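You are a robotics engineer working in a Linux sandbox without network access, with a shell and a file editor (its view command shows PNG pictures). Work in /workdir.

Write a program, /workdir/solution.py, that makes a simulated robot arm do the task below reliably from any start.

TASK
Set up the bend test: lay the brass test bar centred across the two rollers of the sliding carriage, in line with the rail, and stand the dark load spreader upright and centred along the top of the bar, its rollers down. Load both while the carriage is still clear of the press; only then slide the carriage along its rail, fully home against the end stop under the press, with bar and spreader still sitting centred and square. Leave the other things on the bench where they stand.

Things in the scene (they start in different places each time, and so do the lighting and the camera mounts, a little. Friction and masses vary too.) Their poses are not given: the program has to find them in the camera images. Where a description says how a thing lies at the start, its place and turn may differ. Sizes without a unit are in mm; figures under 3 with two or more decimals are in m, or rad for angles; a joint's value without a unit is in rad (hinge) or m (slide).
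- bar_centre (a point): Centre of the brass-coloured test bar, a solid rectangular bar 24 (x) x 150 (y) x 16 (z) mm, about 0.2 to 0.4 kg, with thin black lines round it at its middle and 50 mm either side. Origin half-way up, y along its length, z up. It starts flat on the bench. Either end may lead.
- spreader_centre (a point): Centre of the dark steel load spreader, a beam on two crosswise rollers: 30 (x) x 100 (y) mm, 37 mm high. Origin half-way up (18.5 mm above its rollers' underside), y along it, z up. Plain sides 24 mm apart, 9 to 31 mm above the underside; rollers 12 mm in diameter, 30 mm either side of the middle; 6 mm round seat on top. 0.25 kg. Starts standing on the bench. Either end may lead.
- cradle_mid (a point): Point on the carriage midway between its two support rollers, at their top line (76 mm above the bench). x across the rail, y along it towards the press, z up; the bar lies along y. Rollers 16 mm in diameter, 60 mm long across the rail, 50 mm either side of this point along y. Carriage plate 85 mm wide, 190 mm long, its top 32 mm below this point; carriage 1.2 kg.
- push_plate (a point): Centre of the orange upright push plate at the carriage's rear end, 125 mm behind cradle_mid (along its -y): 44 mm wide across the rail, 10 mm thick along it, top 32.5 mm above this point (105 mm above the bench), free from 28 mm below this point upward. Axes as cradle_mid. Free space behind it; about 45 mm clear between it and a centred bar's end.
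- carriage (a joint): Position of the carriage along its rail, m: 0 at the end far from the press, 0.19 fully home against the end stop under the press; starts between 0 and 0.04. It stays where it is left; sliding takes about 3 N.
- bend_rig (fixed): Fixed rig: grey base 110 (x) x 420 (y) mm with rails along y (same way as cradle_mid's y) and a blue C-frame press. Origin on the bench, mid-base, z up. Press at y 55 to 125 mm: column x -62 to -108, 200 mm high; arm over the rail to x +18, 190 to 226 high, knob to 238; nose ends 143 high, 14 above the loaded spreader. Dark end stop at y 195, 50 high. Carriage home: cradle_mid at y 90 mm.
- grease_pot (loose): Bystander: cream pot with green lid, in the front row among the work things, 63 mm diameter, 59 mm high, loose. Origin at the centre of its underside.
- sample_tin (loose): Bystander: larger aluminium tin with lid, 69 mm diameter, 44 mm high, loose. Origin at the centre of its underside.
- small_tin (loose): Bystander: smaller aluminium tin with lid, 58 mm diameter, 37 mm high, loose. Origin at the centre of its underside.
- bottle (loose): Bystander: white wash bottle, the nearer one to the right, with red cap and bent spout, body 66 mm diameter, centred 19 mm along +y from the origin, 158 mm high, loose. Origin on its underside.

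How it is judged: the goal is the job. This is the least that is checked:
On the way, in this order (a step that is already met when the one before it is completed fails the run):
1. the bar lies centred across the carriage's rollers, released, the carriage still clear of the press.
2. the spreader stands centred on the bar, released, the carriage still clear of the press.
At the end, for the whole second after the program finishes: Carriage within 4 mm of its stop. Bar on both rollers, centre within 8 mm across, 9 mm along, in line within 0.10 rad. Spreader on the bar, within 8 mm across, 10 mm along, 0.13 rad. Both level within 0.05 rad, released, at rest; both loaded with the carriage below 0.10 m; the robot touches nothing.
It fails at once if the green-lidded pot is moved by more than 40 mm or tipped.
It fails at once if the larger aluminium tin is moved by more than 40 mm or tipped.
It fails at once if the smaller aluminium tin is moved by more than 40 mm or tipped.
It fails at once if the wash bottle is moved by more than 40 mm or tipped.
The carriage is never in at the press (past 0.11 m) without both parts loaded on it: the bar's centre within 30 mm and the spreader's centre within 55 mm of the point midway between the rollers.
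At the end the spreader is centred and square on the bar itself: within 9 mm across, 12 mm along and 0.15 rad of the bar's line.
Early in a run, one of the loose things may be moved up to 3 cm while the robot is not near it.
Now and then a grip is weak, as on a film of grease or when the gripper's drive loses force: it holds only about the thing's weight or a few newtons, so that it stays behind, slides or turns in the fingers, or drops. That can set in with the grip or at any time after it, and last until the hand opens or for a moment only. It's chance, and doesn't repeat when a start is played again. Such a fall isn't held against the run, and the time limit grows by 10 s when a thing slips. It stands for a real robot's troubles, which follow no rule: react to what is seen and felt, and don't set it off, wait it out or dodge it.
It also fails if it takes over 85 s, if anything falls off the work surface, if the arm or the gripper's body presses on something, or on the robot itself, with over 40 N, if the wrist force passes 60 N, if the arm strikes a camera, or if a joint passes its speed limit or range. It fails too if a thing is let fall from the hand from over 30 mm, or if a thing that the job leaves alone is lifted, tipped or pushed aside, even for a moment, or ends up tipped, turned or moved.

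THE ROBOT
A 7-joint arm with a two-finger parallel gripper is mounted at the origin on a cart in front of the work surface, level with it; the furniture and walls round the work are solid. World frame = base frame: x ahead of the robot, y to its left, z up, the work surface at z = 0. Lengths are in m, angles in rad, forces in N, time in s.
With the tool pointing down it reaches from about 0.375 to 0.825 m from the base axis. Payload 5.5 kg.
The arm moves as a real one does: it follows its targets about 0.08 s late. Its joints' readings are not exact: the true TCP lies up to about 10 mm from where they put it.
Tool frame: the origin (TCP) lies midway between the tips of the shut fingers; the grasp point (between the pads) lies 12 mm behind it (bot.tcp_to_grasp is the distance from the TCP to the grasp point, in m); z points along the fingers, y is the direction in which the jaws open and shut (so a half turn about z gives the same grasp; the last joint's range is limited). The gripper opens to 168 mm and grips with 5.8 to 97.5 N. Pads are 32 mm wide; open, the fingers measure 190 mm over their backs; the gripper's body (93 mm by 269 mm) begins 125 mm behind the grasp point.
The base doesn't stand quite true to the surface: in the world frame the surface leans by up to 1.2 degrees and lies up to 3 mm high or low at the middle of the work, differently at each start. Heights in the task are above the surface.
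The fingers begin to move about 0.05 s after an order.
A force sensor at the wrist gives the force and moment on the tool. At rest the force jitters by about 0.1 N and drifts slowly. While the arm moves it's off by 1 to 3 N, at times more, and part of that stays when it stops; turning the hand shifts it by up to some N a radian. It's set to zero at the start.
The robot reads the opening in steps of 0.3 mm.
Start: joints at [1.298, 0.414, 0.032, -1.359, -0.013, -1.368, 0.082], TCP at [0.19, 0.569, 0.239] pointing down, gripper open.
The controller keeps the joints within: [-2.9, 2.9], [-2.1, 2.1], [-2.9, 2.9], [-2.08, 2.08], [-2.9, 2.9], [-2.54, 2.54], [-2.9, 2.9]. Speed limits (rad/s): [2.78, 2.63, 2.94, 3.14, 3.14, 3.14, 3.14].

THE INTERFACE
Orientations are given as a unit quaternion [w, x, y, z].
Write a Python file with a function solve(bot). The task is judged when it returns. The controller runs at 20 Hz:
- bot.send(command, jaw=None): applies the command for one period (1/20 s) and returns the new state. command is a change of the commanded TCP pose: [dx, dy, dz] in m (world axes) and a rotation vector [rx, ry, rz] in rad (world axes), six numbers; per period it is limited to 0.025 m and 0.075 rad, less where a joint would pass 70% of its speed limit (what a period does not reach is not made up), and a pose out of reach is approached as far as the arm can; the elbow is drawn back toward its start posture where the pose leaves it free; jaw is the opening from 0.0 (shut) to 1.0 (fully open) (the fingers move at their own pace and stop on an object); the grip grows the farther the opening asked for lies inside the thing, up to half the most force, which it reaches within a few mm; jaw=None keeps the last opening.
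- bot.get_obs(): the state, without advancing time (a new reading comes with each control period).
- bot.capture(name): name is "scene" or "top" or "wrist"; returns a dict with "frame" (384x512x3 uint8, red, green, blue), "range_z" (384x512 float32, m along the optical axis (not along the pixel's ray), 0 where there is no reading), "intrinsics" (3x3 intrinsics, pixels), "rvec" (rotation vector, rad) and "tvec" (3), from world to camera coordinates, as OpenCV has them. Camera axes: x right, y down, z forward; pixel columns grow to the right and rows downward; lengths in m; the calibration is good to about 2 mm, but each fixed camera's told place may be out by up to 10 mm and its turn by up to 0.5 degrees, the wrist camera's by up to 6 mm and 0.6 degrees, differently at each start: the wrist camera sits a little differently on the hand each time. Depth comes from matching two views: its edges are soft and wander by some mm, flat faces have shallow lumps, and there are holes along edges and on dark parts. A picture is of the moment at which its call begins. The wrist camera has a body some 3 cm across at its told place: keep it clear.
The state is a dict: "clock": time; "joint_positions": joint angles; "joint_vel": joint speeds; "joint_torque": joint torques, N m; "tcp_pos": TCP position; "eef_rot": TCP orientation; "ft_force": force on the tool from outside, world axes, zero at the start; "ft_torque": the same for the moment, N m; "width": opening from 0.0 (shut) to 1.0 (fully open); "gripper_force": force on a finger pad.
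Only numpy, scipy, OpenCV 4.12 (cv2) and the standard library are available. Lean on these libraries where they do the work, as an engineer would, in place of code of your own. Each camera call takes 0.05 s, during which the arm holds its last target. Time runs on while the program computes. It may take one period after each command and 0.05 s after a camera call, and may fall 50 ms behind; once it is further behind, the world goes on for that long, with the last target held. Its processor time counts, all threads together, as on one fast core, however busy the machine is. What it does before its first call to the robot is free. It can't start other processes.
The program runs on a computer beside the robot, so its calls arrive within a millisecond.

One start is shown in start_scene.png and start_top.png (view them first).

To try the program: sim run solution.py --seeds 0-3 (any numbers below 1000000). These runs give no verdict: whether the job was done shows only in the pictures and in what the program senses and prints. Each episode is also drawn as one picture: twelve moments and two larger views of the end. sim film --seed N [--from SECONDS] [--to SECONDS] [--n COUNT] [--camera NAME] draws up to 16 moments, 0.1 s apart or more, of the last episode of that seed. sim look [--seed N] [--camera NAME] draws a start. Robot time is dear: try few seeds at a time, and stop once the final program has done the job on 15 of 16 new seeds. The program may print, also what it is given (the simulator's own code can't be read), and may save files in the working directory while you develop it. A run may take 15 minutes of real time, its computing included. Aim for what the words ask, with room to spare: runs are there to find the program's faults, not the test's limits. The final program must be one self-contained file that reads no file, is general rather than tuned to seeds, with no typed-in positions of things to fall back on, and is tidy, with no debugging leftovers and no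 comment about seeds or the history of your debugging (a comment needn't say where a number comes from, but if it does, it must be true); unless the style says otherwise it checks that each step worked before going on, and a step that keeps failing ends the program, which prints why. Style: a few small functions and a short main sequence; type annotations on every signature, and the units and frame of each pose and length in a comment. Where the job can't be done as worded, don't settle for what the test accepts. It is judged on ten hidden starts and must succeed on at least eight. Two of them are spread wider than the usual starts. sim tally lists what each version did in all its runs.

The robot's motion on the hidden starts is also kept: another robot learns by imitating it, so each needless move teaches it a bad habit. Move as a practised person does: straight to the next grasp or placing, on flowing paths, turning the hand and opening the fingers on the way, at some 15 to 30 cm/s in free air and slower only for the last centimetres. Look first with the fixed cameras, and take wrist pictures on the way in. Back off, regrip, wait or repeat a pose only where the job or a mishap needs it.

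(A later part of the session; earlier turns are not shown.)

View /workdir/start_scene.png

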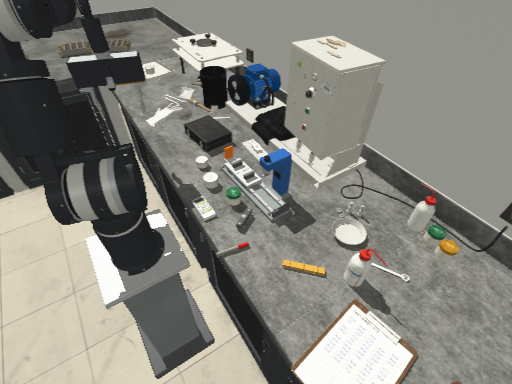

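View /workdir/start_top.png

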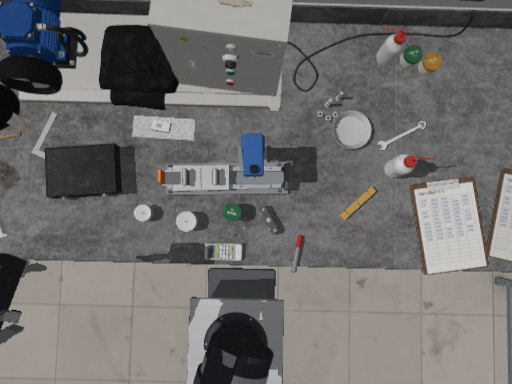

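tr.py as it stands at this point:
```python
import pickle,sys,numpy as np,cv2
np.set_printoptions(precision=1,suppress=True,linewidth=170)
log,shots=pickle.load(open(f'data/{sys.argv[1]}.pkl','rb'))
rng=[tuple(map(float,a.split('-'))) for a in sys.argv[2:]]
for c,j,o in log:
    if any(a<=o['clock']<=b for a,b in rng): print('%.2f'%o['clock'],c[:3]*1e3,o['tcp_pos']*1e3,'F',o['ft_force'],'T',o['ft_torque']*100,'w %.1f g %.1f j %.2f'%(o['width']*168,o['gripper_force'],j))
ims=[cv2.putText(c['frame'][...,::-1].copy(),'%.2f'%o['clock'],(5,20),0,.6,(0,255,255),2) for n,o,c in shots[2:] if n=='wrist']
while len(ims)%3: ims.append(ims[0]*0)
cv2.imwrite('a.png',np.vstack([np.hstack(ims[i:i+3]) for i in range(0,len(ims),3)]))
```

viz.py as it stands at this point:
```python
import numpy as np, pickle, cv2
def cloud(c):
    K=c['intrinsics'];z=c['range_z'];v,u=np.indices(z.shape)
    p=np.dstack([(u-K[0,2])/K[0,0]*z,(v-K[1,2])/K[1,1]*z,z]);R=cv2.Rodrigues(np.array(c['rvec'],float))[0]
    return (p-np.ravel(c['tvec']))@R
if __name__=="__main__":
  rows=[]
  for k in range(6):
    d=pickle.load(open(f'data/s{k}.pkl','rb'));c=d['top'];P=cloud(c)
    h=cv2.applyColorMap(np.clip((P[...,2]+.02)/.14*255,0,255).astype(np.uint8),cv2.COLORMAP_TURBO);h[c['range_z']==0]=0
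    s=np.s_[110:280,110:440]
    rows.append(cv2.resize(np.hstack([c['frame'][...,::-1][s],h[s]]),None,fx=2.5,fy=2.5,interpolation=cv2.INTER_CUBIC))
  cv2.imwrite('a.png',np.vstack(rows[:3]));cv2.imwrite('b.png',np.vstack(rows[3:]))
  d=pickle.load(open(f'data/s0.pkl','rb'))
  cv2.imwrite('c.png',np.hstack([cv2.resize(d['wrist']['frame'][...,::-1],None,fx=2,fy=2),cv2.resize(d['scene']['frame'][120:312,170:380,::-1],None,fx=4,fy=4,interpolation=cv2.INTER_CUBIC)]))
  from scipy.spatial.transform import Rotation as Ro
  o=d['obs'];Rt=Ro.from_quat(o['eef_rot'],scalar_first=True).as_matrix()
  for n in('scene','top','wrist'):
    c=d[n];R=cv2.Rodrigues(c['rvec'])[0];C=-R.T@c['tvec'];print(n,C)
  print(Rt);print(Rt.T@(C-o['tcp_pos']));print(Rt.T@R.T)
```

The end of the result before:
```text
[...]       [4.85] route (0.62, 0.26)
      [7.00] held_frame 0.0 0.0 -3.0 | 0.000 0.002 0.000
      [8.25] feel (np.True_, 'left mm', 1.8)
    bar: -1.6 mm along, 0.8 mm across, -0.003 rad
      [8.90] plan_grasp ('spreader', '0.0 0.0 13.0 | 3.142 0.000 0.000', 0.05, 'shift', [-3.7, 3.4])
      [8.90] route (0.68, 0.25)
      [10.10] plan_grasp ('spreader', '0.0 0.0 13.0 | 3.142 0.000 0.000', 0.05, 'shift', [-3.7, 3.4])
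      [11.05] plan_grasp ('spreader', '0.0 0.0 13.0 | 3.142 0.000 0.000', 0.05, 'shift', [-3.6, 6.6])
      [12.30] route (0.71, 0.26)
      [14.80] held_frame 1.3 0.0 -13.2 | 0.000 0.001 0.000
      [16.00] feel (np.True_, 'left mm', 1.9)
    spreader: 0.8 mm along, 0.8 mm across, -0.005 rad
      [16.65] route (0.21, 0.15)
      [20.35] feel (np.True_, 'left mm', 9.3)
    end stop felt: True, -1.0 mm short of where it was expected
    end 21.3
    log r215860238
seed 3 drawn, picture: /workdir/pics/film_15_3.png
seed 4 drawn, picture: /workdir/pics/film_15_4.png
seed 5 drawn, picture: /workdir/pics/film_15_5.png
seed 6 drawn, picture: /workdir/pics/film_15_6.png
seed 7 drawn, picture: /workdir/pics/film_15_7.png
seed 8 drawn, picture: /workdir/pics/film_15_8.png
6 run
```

```bash
cd /workdir; python3 tr.py r215788362; cp a.png b.png; python3 tr.py r215792747 2.8-6.2; python3 -c "
import cv2,numpy as np;cv2.imwrite('a.png',np.vstack([cv2.imread('b.png'),cv2.imread('a.png')]))"; python3 tr.py r215849467 6.1-6.7 16.0-16.5 >t.txt; cat t.txt; cp a.png c.png;python3 tr.py r215792747;python3 -c "
import cv2,numpy as np;cv2.imwrite('a.png',np.vstack([cv2.imread('b.png'),cv2.imread('a.png'),cv2.imread('c.png')]))"; sim film --seed 6 --from 2.5 --to 7 --n 12
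```

View /workdir/a.png

View /workdir/pics/film_15_6.png

```text
2.80 [  1.  -13.7  -1.5] [436.4 -35.6 175.1] F [-0.4 -1.1  0.5] T [-53.8  35.9   1.3] w 50.2 g 0.0 j 0.30
2.85 [  0.8 -13.7  -1.5] [437.4 -49.7 173.6] F [-0.3  0.5  0.1] T [-48.8  33.6   1.7] w 50.2 g 0.0 j 0.30
2.90 [  0.6 -13.7  -1.5] [437.8 -64.5 172.2] F [-0.8 -0.2 -1.7] T [-55.1  37.7   0.9] w 50.2 g 0.0 j 0.30
2.95 [  0.4 -13.7  -1.4] [438.1 -79.4 170.9] F [-1.5 -0.9 -1.3] T [-59.7  41.1  -0.3] w 50.2 g 0.0 j 0.30
3.00 [  0.3 -13.7  -1.4] [438.3 -93.7 169.4] F [-0.6 -0.6 -0.7] T [-60.   42.5   1.1] w 50.2 g 0.0 j 0.30
3.10 [-0.3 -9.7 -1.1] [ 438.  -118.5  165.8] F [-0.4 -3.3 -0.9] T [-102.4   50.8   -9.2] w 50.2 g 0.0 j 0.30
3.15 [-0.3 -9.7 -1.1] [ 435.3 -126.5  164. ] F [-1.   1.1 -0.8] T [-69.   54.4  -0.2] w 50.2 g 0.0 j 0.30
3.20 [-0.4 -9.7 -1.1] [ 432.7 -133.7  163.5] F [-1.9  0.5  0.9] T [-57.5  63.6   5.4] w 50.2 g 0.0 j 0.30
3.25 [-0.4 -9.7 -1.1] [ 433.1 -140.7  163.9] F [-1.3  0.6  1.4] T [-39.8  37.9   2.4] w 50.2 g 0.0 j 0.30
3.30 [-0.4 -9.8 -1.1] [ 434.5 -148.2  164.2] F [0.2 0.8 0.8] T [-30.3  21.3   0.5] w 50.2 g 0.0 j 0.30
3.35 [-0.5 -9.9 -1.1] [ 435.3 -156.3  163.8] F [1.  2.1 1.9] T [-22.1  15.9   0.8] w 50.2 g 0.0 j 0.30
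3.40 [-0.5 -9.9 -1.1] [ 435.3 -165.2  162.8] F [-0.1  1.3  1.5] T [-17.   14.2   0.3] w 50.2 g 0.0 j 0.30
3.45 [ -0.5 -10.   -1.1] [ 434.8 -174.8  161.6] F [0.1 1.4 2. ] T [-12.3  12.5   0.7] w 50.2 g 0.0 j 0.30
3.50 [ -0.6 -10.   -1.1] [ 434.4 -184.8  160.4] F [ 0.5  0.5 -0.2] T [-8.2  9.4  1.3] w 50.2 g 0.0 j 0.30
3.55 [ -0.7 -10.1  -1. ] [ 434.1 -195.1  159.1] F [-0.2 -1.7 -1.3] T [-2.4  5.4  0.2] w 50.2 g 0.0 j 0.30
3.60 [ -0.7 -10.1  -1. ] [ 434.1 -205.5  157.9] F [-0.1  0.   0.4] T [ 3.8  0.3 -0.2] w 50.2 g 0.0 j 0.30
3.65 [ -0.8 -10.2  -1. ] [ 434.2 -216.   156.8] F [-0.3 -0.5 -0. ] T [  5.7 -12.3   0.2] w 50.2 g 0.0 j 0.30
3.70 [ -0.9 -10.3  -1. ] [ 433.7 -226.1  155.6] F [-0.8 -0.1  0.1] T [ 16.8 -11.1  -0.8] w 50.2 g 0.0 j 0.30
3.75 [ -1.  -10.3  -1. ] [ 433.  -236.   154.4] F [-0.1 -0.6 -0. ] T [ 22.5 -14.1  -0.4] w 50.2 g 0.0 j 0.30
3.80 [ -1.  -10.4  -1. ] [ 432.1 -246.   153.2] F [0.1 0.8 0.7] T [ 29.1 -19.3  -0.9] w 50.2 g 0.0 j 0.30
3.85 [ -1.1 -10.4  -1. ] [ 431.3 -256.   152. ] F [-0.4  0.9 -0.3] T [ 35.  -24.   -0.9] w 50.2 g 0.0 j 0.30
3.90 [ -1.2 -10.5  -1. ] [ 430.4 -266.   150.8] F [-0.   0.9 -0. ] T [ 40.5 -28.9  -0.7] w 50.2 g 0.0 j 0.30
3.95 [ -1.3 -10.6  -1. ] [ 429.4 -276.   149.5] F [ 1.5  0.8 -0.4] T [ 47.5 -33.8  -0.3] w 50.2 g 0.0 j 0.30
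4.00 [ -1.5 -10.9  -1.1] [ 428.3 -286.2  148.2] F [0.1 0.9 0.2] T [ 54.6 -39.7  -1.6] w 50.2 g 0.0 j 0.30
4.05 [ -1.6 -11.3  -1.3] [ 427.  -296.7  146.9] F [-0.4  0.4  0.2] T [ 60.4 -43.6  -1.8] w 50.2 g 0.0 j 0.30
4.10 [ -1.8 -11.9  -2.1] [ 425.8 -307.2  145.5] F [ 0.3 -0.6  0.5] T [ 62.9 -52.    0.8] w 50.2 g 0.0 j 0.30
4.15 [ -2.  -12.1  -4.1] [ 423.8 -317.3  143.7] F [ 3.   1.9 -0.7] T [ 75.4 -67.8   2.7] w 50.2 g 0.0 j 0.30
4.20 [ -1.8 -10.6  -8.3] [ 421.3 -328.4  140.9] F [1.  2.6 1.4] T [ 82.4 -49.6  -4.9] w 50.2 g 0.0 j 0.30
4.30 [-3.1 -1.9 -0.9] [ 416.6 -346.8  131. ] F [ 0.9  1.7 -2.9] T [ 86.2 -74.2  -1.2] w 50.2 g 0.0 j 0.30
4.35 [-3.1 -2.  -0.9] [ 415.2 -348.6  126.6] F [ 3.2  2.8 -2.5] T [ 89.1 -85.6   6.2] w 50.2 g 0.0 j 0.30
4.40 [-3.1 -2.  -0.9] [ 413.2 -348.2  123.2] F [ 2.7  3.6 -3.4] T [ 93.  -76.2   0.4] w 50.2 g 0.0 j 0.30
4.45 [-3.  -2.  -0.9] [ 410.4 -349.2  123. ] F [ 1.1  3.1 -1.3] T [ 69.9 -52.9  -1.3] w 50.2 g 0.0 j 0.30
4.50 [-3.  -2.  -0.9] [ 407.4 -351.9  124.9] F [ 0.  -0.7  0.2] T [ 47.4 -37.6  -0.7] w 50.2 g 0.0 j 0.30
4.55 [-2.9 -2.1 -0.9] [ 404.6 -355.4  127. ] F [-1.3 -0.2  1.1] T [ 30.6 -26.9  -0.2] w 50.2 g 0.0 j 0.30
4.60 [-2.8 -2.1 -0.9] [ 402.1 -359.1  128.3] F [-1.1 -0.4  1.9] T [ 27.6 -11.   -2.4] w 50.2 g 0.0 j 0.30
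4.65 [-2.8 -2.2 -0.9] [ 400.3 -363.   128.2] F [ 1.  -1.6  2.4] T [  0.9 -31.1   2.2] w 50.2 g 0.0 j 0.30
4.70 [-2.8 -2.2 -0.9] [ 396.5 -365.2  126.8] F [-0.3 -0.6  2.1] T [ 3.4 -8.9  0.3] w 50.2 g 0.0 j 0.30
4.75 [-2.7 -2.3 -1.1] [ 392.2 -366.6  125. ] F [0.  0.1 0.9] T [4.2 4.  0.5] w 50.2 g 0.0 j 0.30
4.80 [-2.8 -2.5 -1.5] [ 388.8 -368.5  123.4] F [0.9 0.4 1.1] T [-4.   7.9  0.4] w 50.2 g 0.0 j 0.30
4.85 [-3.  -2.7 -2.9] [ 386.1 -371.3  122.5] F [0.4 0.5 0.7] T [-13.5  11.4   1.7] w 50.2 g 0.0 j 0.30
4.90 [-3.  -2.9 -6.3] [ 383.7 -375.   121.4] F [0.5 1.4 1.2] T [-16.8  18.2   1.7] w 50.2 g 0.0 j 0.30
4.95 [ -2.4  -2.3 -11.2] [ 380.9 -379.9  118. ] F [-0.8  0.2  3.9] T [-23.8  25.1   1.8] w 50.2 g 0.0 j 0.30
5.00 [ -1.2  -1.2 -13.5] [ 377.2 -385.7  110.1] F [ 1.2 -5.   2.8] T [-87.3  23.5  -8.4] w 50.2 g 0.0 j 0.30
5.05 [ -0.5  -0.5 -12.9] [ 373.1 -389.3   98.4] F [-2.9 -3.4  2.7] T [-64.9  55.4   0.8] w 50.2 g 0.0 j 0.30
5.10 [ -0.2  -0.2 -11.4] [ 370.9 -391.2   84.1] F [-0.2 -4.9 -1.2] T [-76.   53.   -1.7] w 50.2 g 0.0 j 0.30
5.15 [-0.1 -0.1 -9.9] [ 370.1 -389.6   70.1] F [-0.2 -1.1 -2.2] T [-59.7  48.1   1.1] w 50.2 g 0.0 j 0.30
5.20 [-0.  -0.  -8.4] [ 370.5 -386.7   58.2] F [-1.1 -0.1 -2.9] T [-45.7  41.2   2.3] w 50.2 g 0.0 j 0.30
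5.25 [-0.  -0.  -7.1] [ 371.7 -384.3   48.6] F [-0.5  0.6 -2.8] T [-40.9  34.8   1.7] w 50.2 g 0.0 j 0.30
5.30 [-0.  -0.  -5.9] [ 373.  -383.1   41. ] F [ 0.6  0.8 -2. ] T [-40.7  33.8   1.9] w 50.2 g 0.0 j 0.30
5.35 [-0. -0. -5.] [ 374.2 -382.7   34.8] F [ 1.2  0.2 -1.5] T [-43.9  32.1   0.6] w 50.2 g 0.0 j 0.30
5.40 [-0.  -0.  -4.2] [ 375.3 -382.5   29.5] F [ 0.9 -0.7 -0.6] T [-45.8  31.4   0.5] w 50.2 g 0.0 j 0.30
5.45 [-0.  -0.  -3.5] [ 376.2 -382.2   25. ] F [ 1.  -0.2 -0.2] T [-46.3  31.8   0.6] w 50.2 g 0.0 j 0.30
5.50 [-0. -0. -3.] [ 376.9 -381.8   21. ] F [ 0.8 -0.2  0.6] T [-46.3  32.1   0.1] w 50.2 g 0.0 j 0.30
5.55 [-0.  -0.  -2.5] [ 377.5 -381.4   17.5] F [ 0.3 -0.3  1.2] T [-45.9  32.6   0.5] w 50.2 g 0.0 j 0.30
5.60 [-0.  -0.  -2.1] [ 377.8 -381.    14.5] F [ 0.2 -0.1  0.2] T [-43.7  29.3  -0.3] w 50.2 g 0.0 j 0.30
5.65 [-0.  -0.  -1.8] [ 377.5 -380.9   11.9] F [0.1 0.5 0.1] T [-45.6  33.5   0.7] w 50.2 g 0.0 j 0.30
5.70 [-0.  -0.  -1.5] [ 377.3 -381.     9.7] F [-0.3  0.4  0.2] T [-45.7  33.8   1.2] w 50.2 g 0.0 j 0.30
5.75 [-0.  -0.  -0.8] [ 377.1 -381.     8. ] F [-0.5  0.1  0.1] T [-46.8  33.5   0.2] w 50.2 g 0.0 j 0.30
5.80 [0. 0. 0.] [ 376.9 -380.9    6.7] F [-0.4 -0.1 -0.3] T [-47.2  34.3   0.4] w 50.2 g 0.0 j 0.00
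5.85 [0. 0. 0.] [ 376.7 -380.7    6. ] F [-0.1 -0.3  0.1] T [-44.8  31.7  -0.3] w 45.2 g 0.0 j 0.00
5.90 [0. 0. 0.] [ 376.5 -380.5    5.4] F [0.2 0.1 0. ] T [-44.9  32.4   1. ] w 36.5 g 0.0 j 0.00
5.95 [0. 0. 0.] [ 376.3 -380.4    4.9] F [ 3.5 -0.4  2.3] T [-142.9 -145.9  -57.2] w 26.3 g 5.2 j 0.00
6.00 [0. 0. 0.] [ 376.3 -380.3    4.7] F [-2.8  1.1 29.8] T [158.1 -24.1  24.9] w 23.5 g 48.8 j 0.00
6.05 [0. 0. 0.] [ 376.3 -380.3    4.8] F [-0.6  0.3 13.5] T [ 36.7 -15.1   8.1] w 23.5 g 48.7 j 0.00
6.10 [0.  0.  1.5] [ 376.3 -380.3    4.8] F [ 0.2 -0.5 10.6] T [ -1.9 -24.9  -0.5] w 23.5 g 48.7 j 0.00
6.15 [0.  0.1 3. ] [ 376.1 -380.3    5. ] F [-0.4  0.6 -4.3] T [-65.   57.1   3.8] w 23.5 g 48.7 j 0.00
6.20 [0.  0.1 4.5] [ 376.  -380.7    6.1] F [-0.9  1.  -5.1] T [-66.9  59.3   4.2] w 23.5 g 48.7 j 0.00
6.10 [ 0.  -0.  -1.1] [612.1 194.4  84.7] F [-0.6 -0.5 -1.9] T [-3.7 -0.  -0.4] w 23.8 g 48.7 j 0.00
6.15 [ 0.  -0.  -0.9] [612.  194.2  83. ] F [-0.1  0.  -2.2] T [-3.6  0.5 -0.4] w 23.8 g 48.7 j 0.00
6.20 [ 0.  -0.  -0.7] [611.9 194.   81.5] F [-0.1  0.2 -2. ] T [-2.8  0.7  0.2] w 23.8 g 48.7 j 0.00
6.25 [ 0.  -0.  -0.6] [611.7 193.8  80.1] F [-0.5  0.4 -1.7] T [-3.1  0.3 -0.6] w 23.8 g 48.7 j 0.00
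6.30 [ 0.  -0.  -0.5] [611.5 193.6  78.8] F [-0.9 -0.4 -1.7] T [-2.9 -0.2 -0.2] w 23.8 g 48.7 j 0.00
6.35 [ 0.  -0.  -0.5] [611.3 193.5  77.6] F [-0.3 -0.3 -2.1] T [-3.1  0.1 -0.5] w 23.8 g 48.7 j 0.00
6.40 [ 0.  -0.  -0.5] [611.3 193.4  77.1] F [-4.6  1.5 27.5] T [ 70.2 113.3   0.4] w 23.8 g 48.7 j 0.00
6.45 [-0.6 -0.  -0.7] [611.6 193.4  77.2] F [-1.4 -0.1  5.8] T [11.9 29.8  2.7] w 23.8 g 48.7 j 0.30
6.50 [0. 0. 0.] [611.7 193.3  77. ] F [-0.2 -0.4  0.9] T [-4.1 -2.3 -0.6] w 28.5 g 0.0 j 0.30
6.55 [0. 0. 0.] [611.6 193.4  76.5] F [-0.2 -0.   0.2] T [-1.7 -1.6 -0.1] w 37.5 g 0.0 j 0.30
6.60 [0. 0. 0.] [611.2 193.6  76.1] F [-0.1 -0.3  0.1] T [-0.7 -1.1 -0.5] w 45.5 g 0.0 j 0.30
6.65 [0. 0. 0.] [610.8 193.6  76. ] F [-0.  -0.1  0.2] T [-2.5 -0.2 -0.6] w 48.3 g 0.0 j 0.30
6.70 [0.  0.  1.5] [610.6 193.5  76.3] F [-0.7 -0.4 -0.3] T [-2.9  2.9  0.5] w 49.5 g 0.0 j 0.30
16.00 [ 0.   0.  -0.4] [611.4 186.2 109.1] F [-0.4  0.5 -2. ] T [-42.5   2.5  -0.3] w 23.8 g 48.6 j 0.00
16.05 [ 0.   0.  -0.4] [611.1 186.2 108.5] F [-0.4 -0.  -1.9] T [-41.9   3.1  -0.1] w 23.8 g 48.6 j 0.00
16.10 [ 0.   0.  -0.4] [610.9 186.1 107.9] F [-0.4  0.  -2.2] T [-42.    3.1  -0.3] w 23.8 g 48.6 j 0.00
16.15 [ 0.   0.  -0.4] [610.6 186.  107.3] F [-0.   0.3 -2. ] T [-42.6   3.5  -0. ] w 23.8 g 48.6 j 0.00
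16.20 [ 0.   0.  -0.4] [610.3 185.9 106.7] F [ 0.1  0.1 -2.6] T [-42.7   3.2   0.4] w 23.8 g 48.6 j 0.00
16.25 [ 0.   0.  -0.4] [610.  185.8 106. ] F [-0.1  0.2 -2.7] T [-42.1   3.3  -0.2] w 23.8 g 48.6 j 0.00
16.30 [ 0.   0.  -0.4] [609.9 185.8 105.5] F [-1.1 -0.6 15.5] T [22.  16.7  3.1] w 23.8 g 48.6 j 0.00
16.35 [-1.2 -0.   0.4] [610.  185.8 105.5] F [-3.7 -1.7 17. ] T [ 1.2 96.5 15.4] w 23.8 g 48.6 j 0.30
16.40 [0. 0. 0.] [609.8 185.9 105.5] F [ 0.5 -0.   0.8] T [-29.   -5.5  -1.1] w 28.5 g 0.0 j 0.30
16.45 [0. 0. 0.] [609.4 185.9 105.3] F [-0.  -0.2  0.3] T [-30.    4.7   0.1] w 37.5 g 0.0 j 0.30
16.50 [0. 0. 0.] [609.3 185.9 105.3] F [-0.1  0.1  0.1] T [-31.3   3.3   0.2] w 45.5 g 0.0 j 0.30
picture: /workdir/pics/part_0_6.png
```

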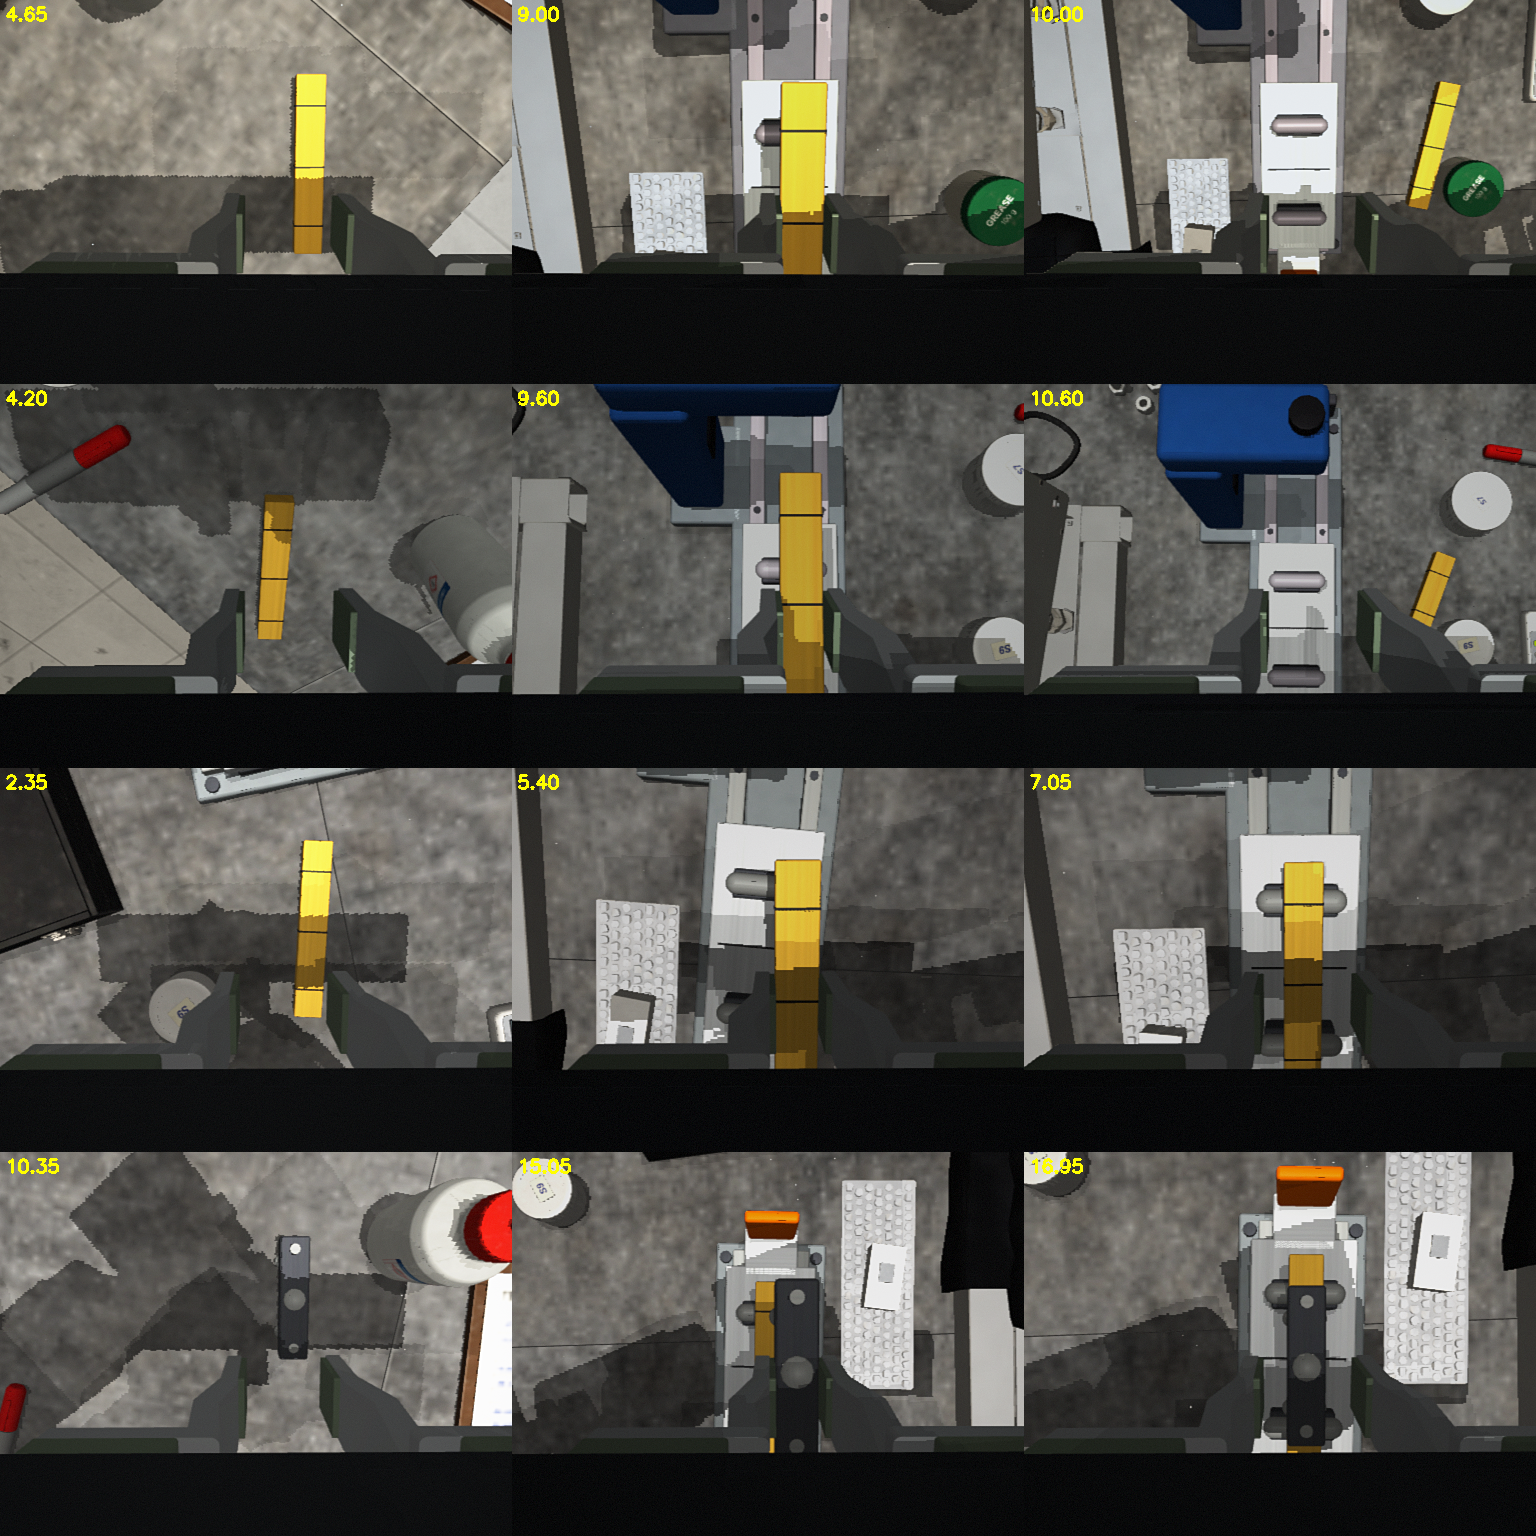

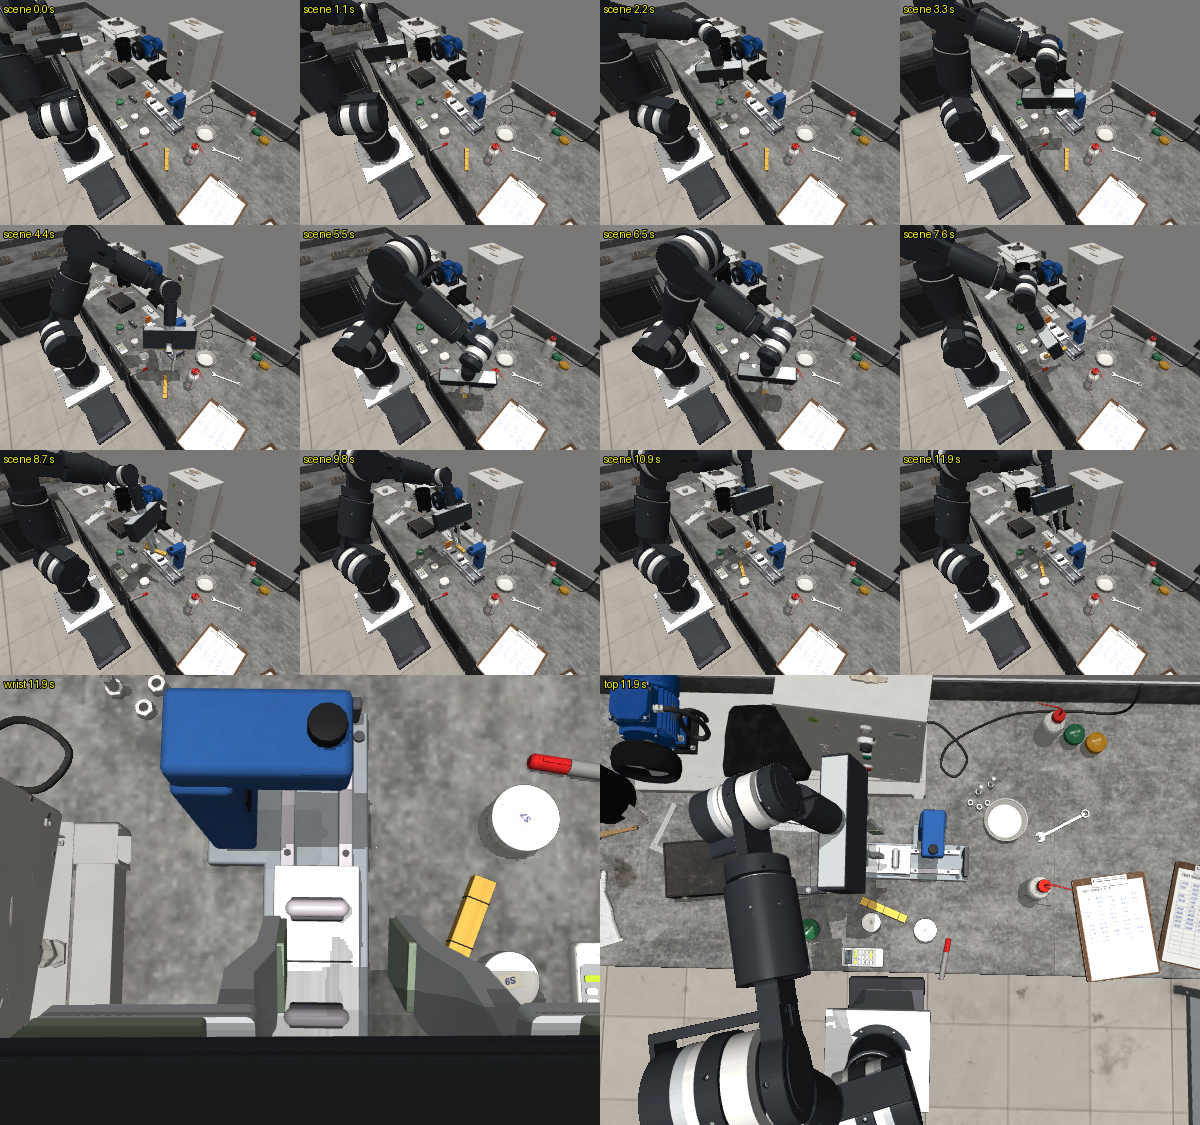

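```bash
cd /workdir; cat > rp.py <<'E'
import pickle,time,numpy as np,solution as S,cv2,sys
np.set_printoptions(precision=4,suppress=True,linewidth=160)
class B:
    def __init__(s,tag): s.log,s.shots=pickle.load(open(f'data/{tag}.pkl','rb'));s.i=0
    def get_obs(s): return s.shots[s.i][1]
    def capture(s,n):
        assert s.shots[s.i][0]==n,(s.i,n);s.i+=1;return s.shots[s.i-1][2]
def im(sc): return cv2.applyColorMap(np.clip(sc.heights[::-1,::-1][70:270,150:]*1200,0,255).astype(np.uint8),cv2.COLORMAP_TURBO)
if __name__=="__main__":
  rows=[]
  for tag in sys.argv[1:]:
    b=B(tag);sc=S.Scene(S.Arm(b));print([(n,o['clock']) for n,o,c in b.shots]);r=[im(sc)]
    print([S.pose_of(f)[:4] for f in sc.parts.values()])
    for i,(n,o,c) in enumerate(b.shots):
        if i>1 and n=='top':
            b.i=i;v=sc.survey();r.append(im(sc));print([None if (f:=S.locate(v,p.outline,sc.parts[p])) is None else S.pose_of(f)[:4] for p in sc.parts])
    while len(r)<3:r.append(r[0]*0)
    rows.append(np.hstack(r))
  cv2.imwrite('a.png',cv2.resize(np.vstack(rows),None,fx=1.6,fy=1.6))
E
python3 rp.py r215792747 r215849467 r215811695
python3 - <<'E'
import pickle,glob,numpy as np
from scipy.optimize import least_squares
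from scipy.spatial.transform import Rotation as R
O=[o for t in('r215792747','r215849467','r215811695') for c,j,o in pickle.load(open(f'/workdir/data/{t}.pkl','rb'))[0][::5]]
def fk(q,p):
    r=R.identity();x=np.zeros(3)
    for a,qq,d in zip('zyzyzyz',q*np.array([1,1,1,-1,1,-1,1]),[p[0],0,p[1],0,p[2],0,p[3]]):
        r=r*R.from_euler(a,qq);x=x+r.apply([0,0,d])
    return x
r=least_squares(lambda p:np.concatenate([fk(o['joint_positions'],p)-o['tcp_pos'] for o in O]),[.4,.4,.4,.4]);print(r.x,abs(r.fun).max())
E
```

View /workdir/a.png

```text
[('wrist', 0.0), ('top', 0.05), ('top', 3.0), ('wrist', 4.2), ('wrist', 9.6), ('wrist', 10.6)]
[array([ 0.4038, -0.3765,  0.    ,  0.8871]), array([0.5064, 0.2112, 0.    , 1.6324])]
[array([ 0.4038, -0.375 ,  0.    ,  0.9137]), array([0.5072, 0.2113, 0.    , 1.641 ])]
[('wrist', 0.0), ('top', 0.05), ('top', 1.45), ('wrist', 2.35), ('wrist', 5.4), ('wrist', 7.05), ('top', 9.35), ('wrist', 10.35), ('wrist', 15.05), ('wrist', 16.95)]
[array([0.4442, 0.2519, 0.    , 2.8478]), array([ 0.4707, -0.4497,  0.    , -2.9682])]
[array([0.4442, 0.2521, 0.    , 2.8682]), array([ 0.4711, -0.4499,  0.    , -2.9244])]
[None, None]
[('wrist', 0.0), ('top', 0.05), ('top', 3.25), ('wrist', 4.2), ('wrist', 8.3), ('wrist', 10.15), ('top', 10.8), ('wrist', 11.75), ('wrist', 14.9), ('wrist', 16.75)]
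[array([ 0.4794, -0.4077,  0.    , -2.4316]), array([0.3524, 0.3997, 0.    , 0.9887])]
[array([ 0.4791, -0.406 ,  0.    , -2.4576]), array([0.3515, 0.4004, 0.    , 0.9768])]
[None, array([0.3503, 0.4031, 0.    , 1.0293])]
[0.37184098 0.44487213 0.41924175 0.45189332] 0.0802873816989641
```

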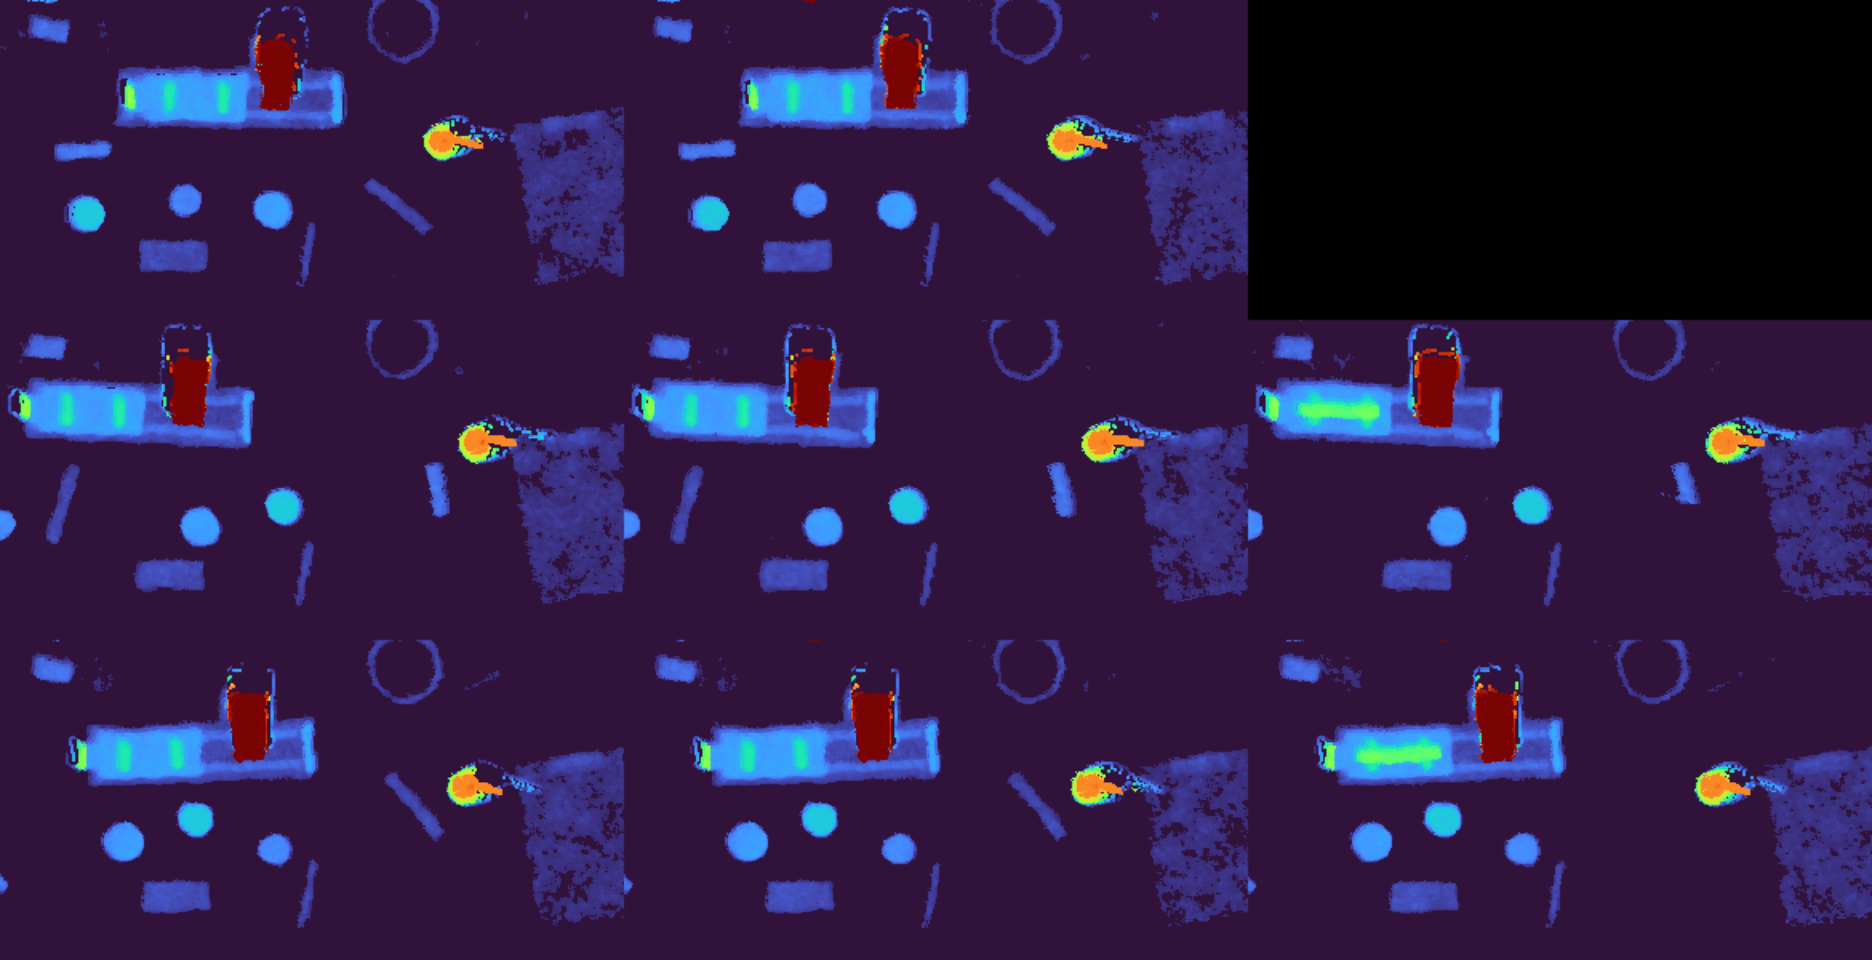

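```bash
cd /workdir; python3 - <<'E'
import pickle,numpy as np,cv2
from viz import cloud
log,shots=pickle.load(open('data/r215849467.pkl','rb'))
r=[]
for n,o,c in shots:
    if n=='top':
        h=cv2.applyColorMap(np.clip((cloud(c)[...,2]+.02)/.14*255,0,255).astype(np.uint8),cv2.COLORMAP_TURBO);h[c['range_z']==0]=0
        r.append(np.vstack([c['frame'][140:260,310:450,::-1],h[140:260,310:450]]))
cv2.imwrite('a.png',cv2.resize(np.hstack(r),None,fx=3.5,fy=3.5,interpolation=cv2.INTER_NEAREST))
from scipy.optimize import least_squares
from scipy.spatial.transform import Rotation as R
import itertools
O=[o for t in('r215792747','r215849467','r215811695') for c,j,o in pickle.load(open(f'/workdir/data/{t}.pkl','rb'))[0][::8]]
Q=np.array([o['joint_positions'] for o in O]);X=np.array([o['tcp_pos'] for o in O])
for s3,s5 in itertools.product((1,-1),(1,-1)):
    r=R.identity(len(Q));M=[]
    for a,q in zip('zyzyzyz',(Q*[1,1,s3,-1,s5,-1,1]).T):
        r=r*R.from_euler(a,q);M.append(r.as_matrix())
    A=np.concatenate([M[i][:,:,[0,2]] for i in(0,2,4)]+[M[6][:,:,[2]]],2).reshape(-1,7)
    w=np.linalg.lstsq(A,X.ravel(),rcond=None)[0];print(s3,s5,w.round(3),abs(A@w-X.ravel()).max())
E
```

View /workdir/a.png

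```text
1 1 [-0.064  0.343 -0.004  0.501  0.004  0.466  0.45 ] 0.06239370658847493
1 -1 [-0.154 -0.079  0.105  0.305 -0.171  0.463 -0.047] 0.13097855748938037
-1 1 [ 0.642 -0.228 -0.356  0.477  0.103  0.063  0.099] 0.2447918757117662
-1 -1 [ 0.564 -0.534 -0.269  0.337 -0.016  0.068 -0.274] 0.31283715354867725
```

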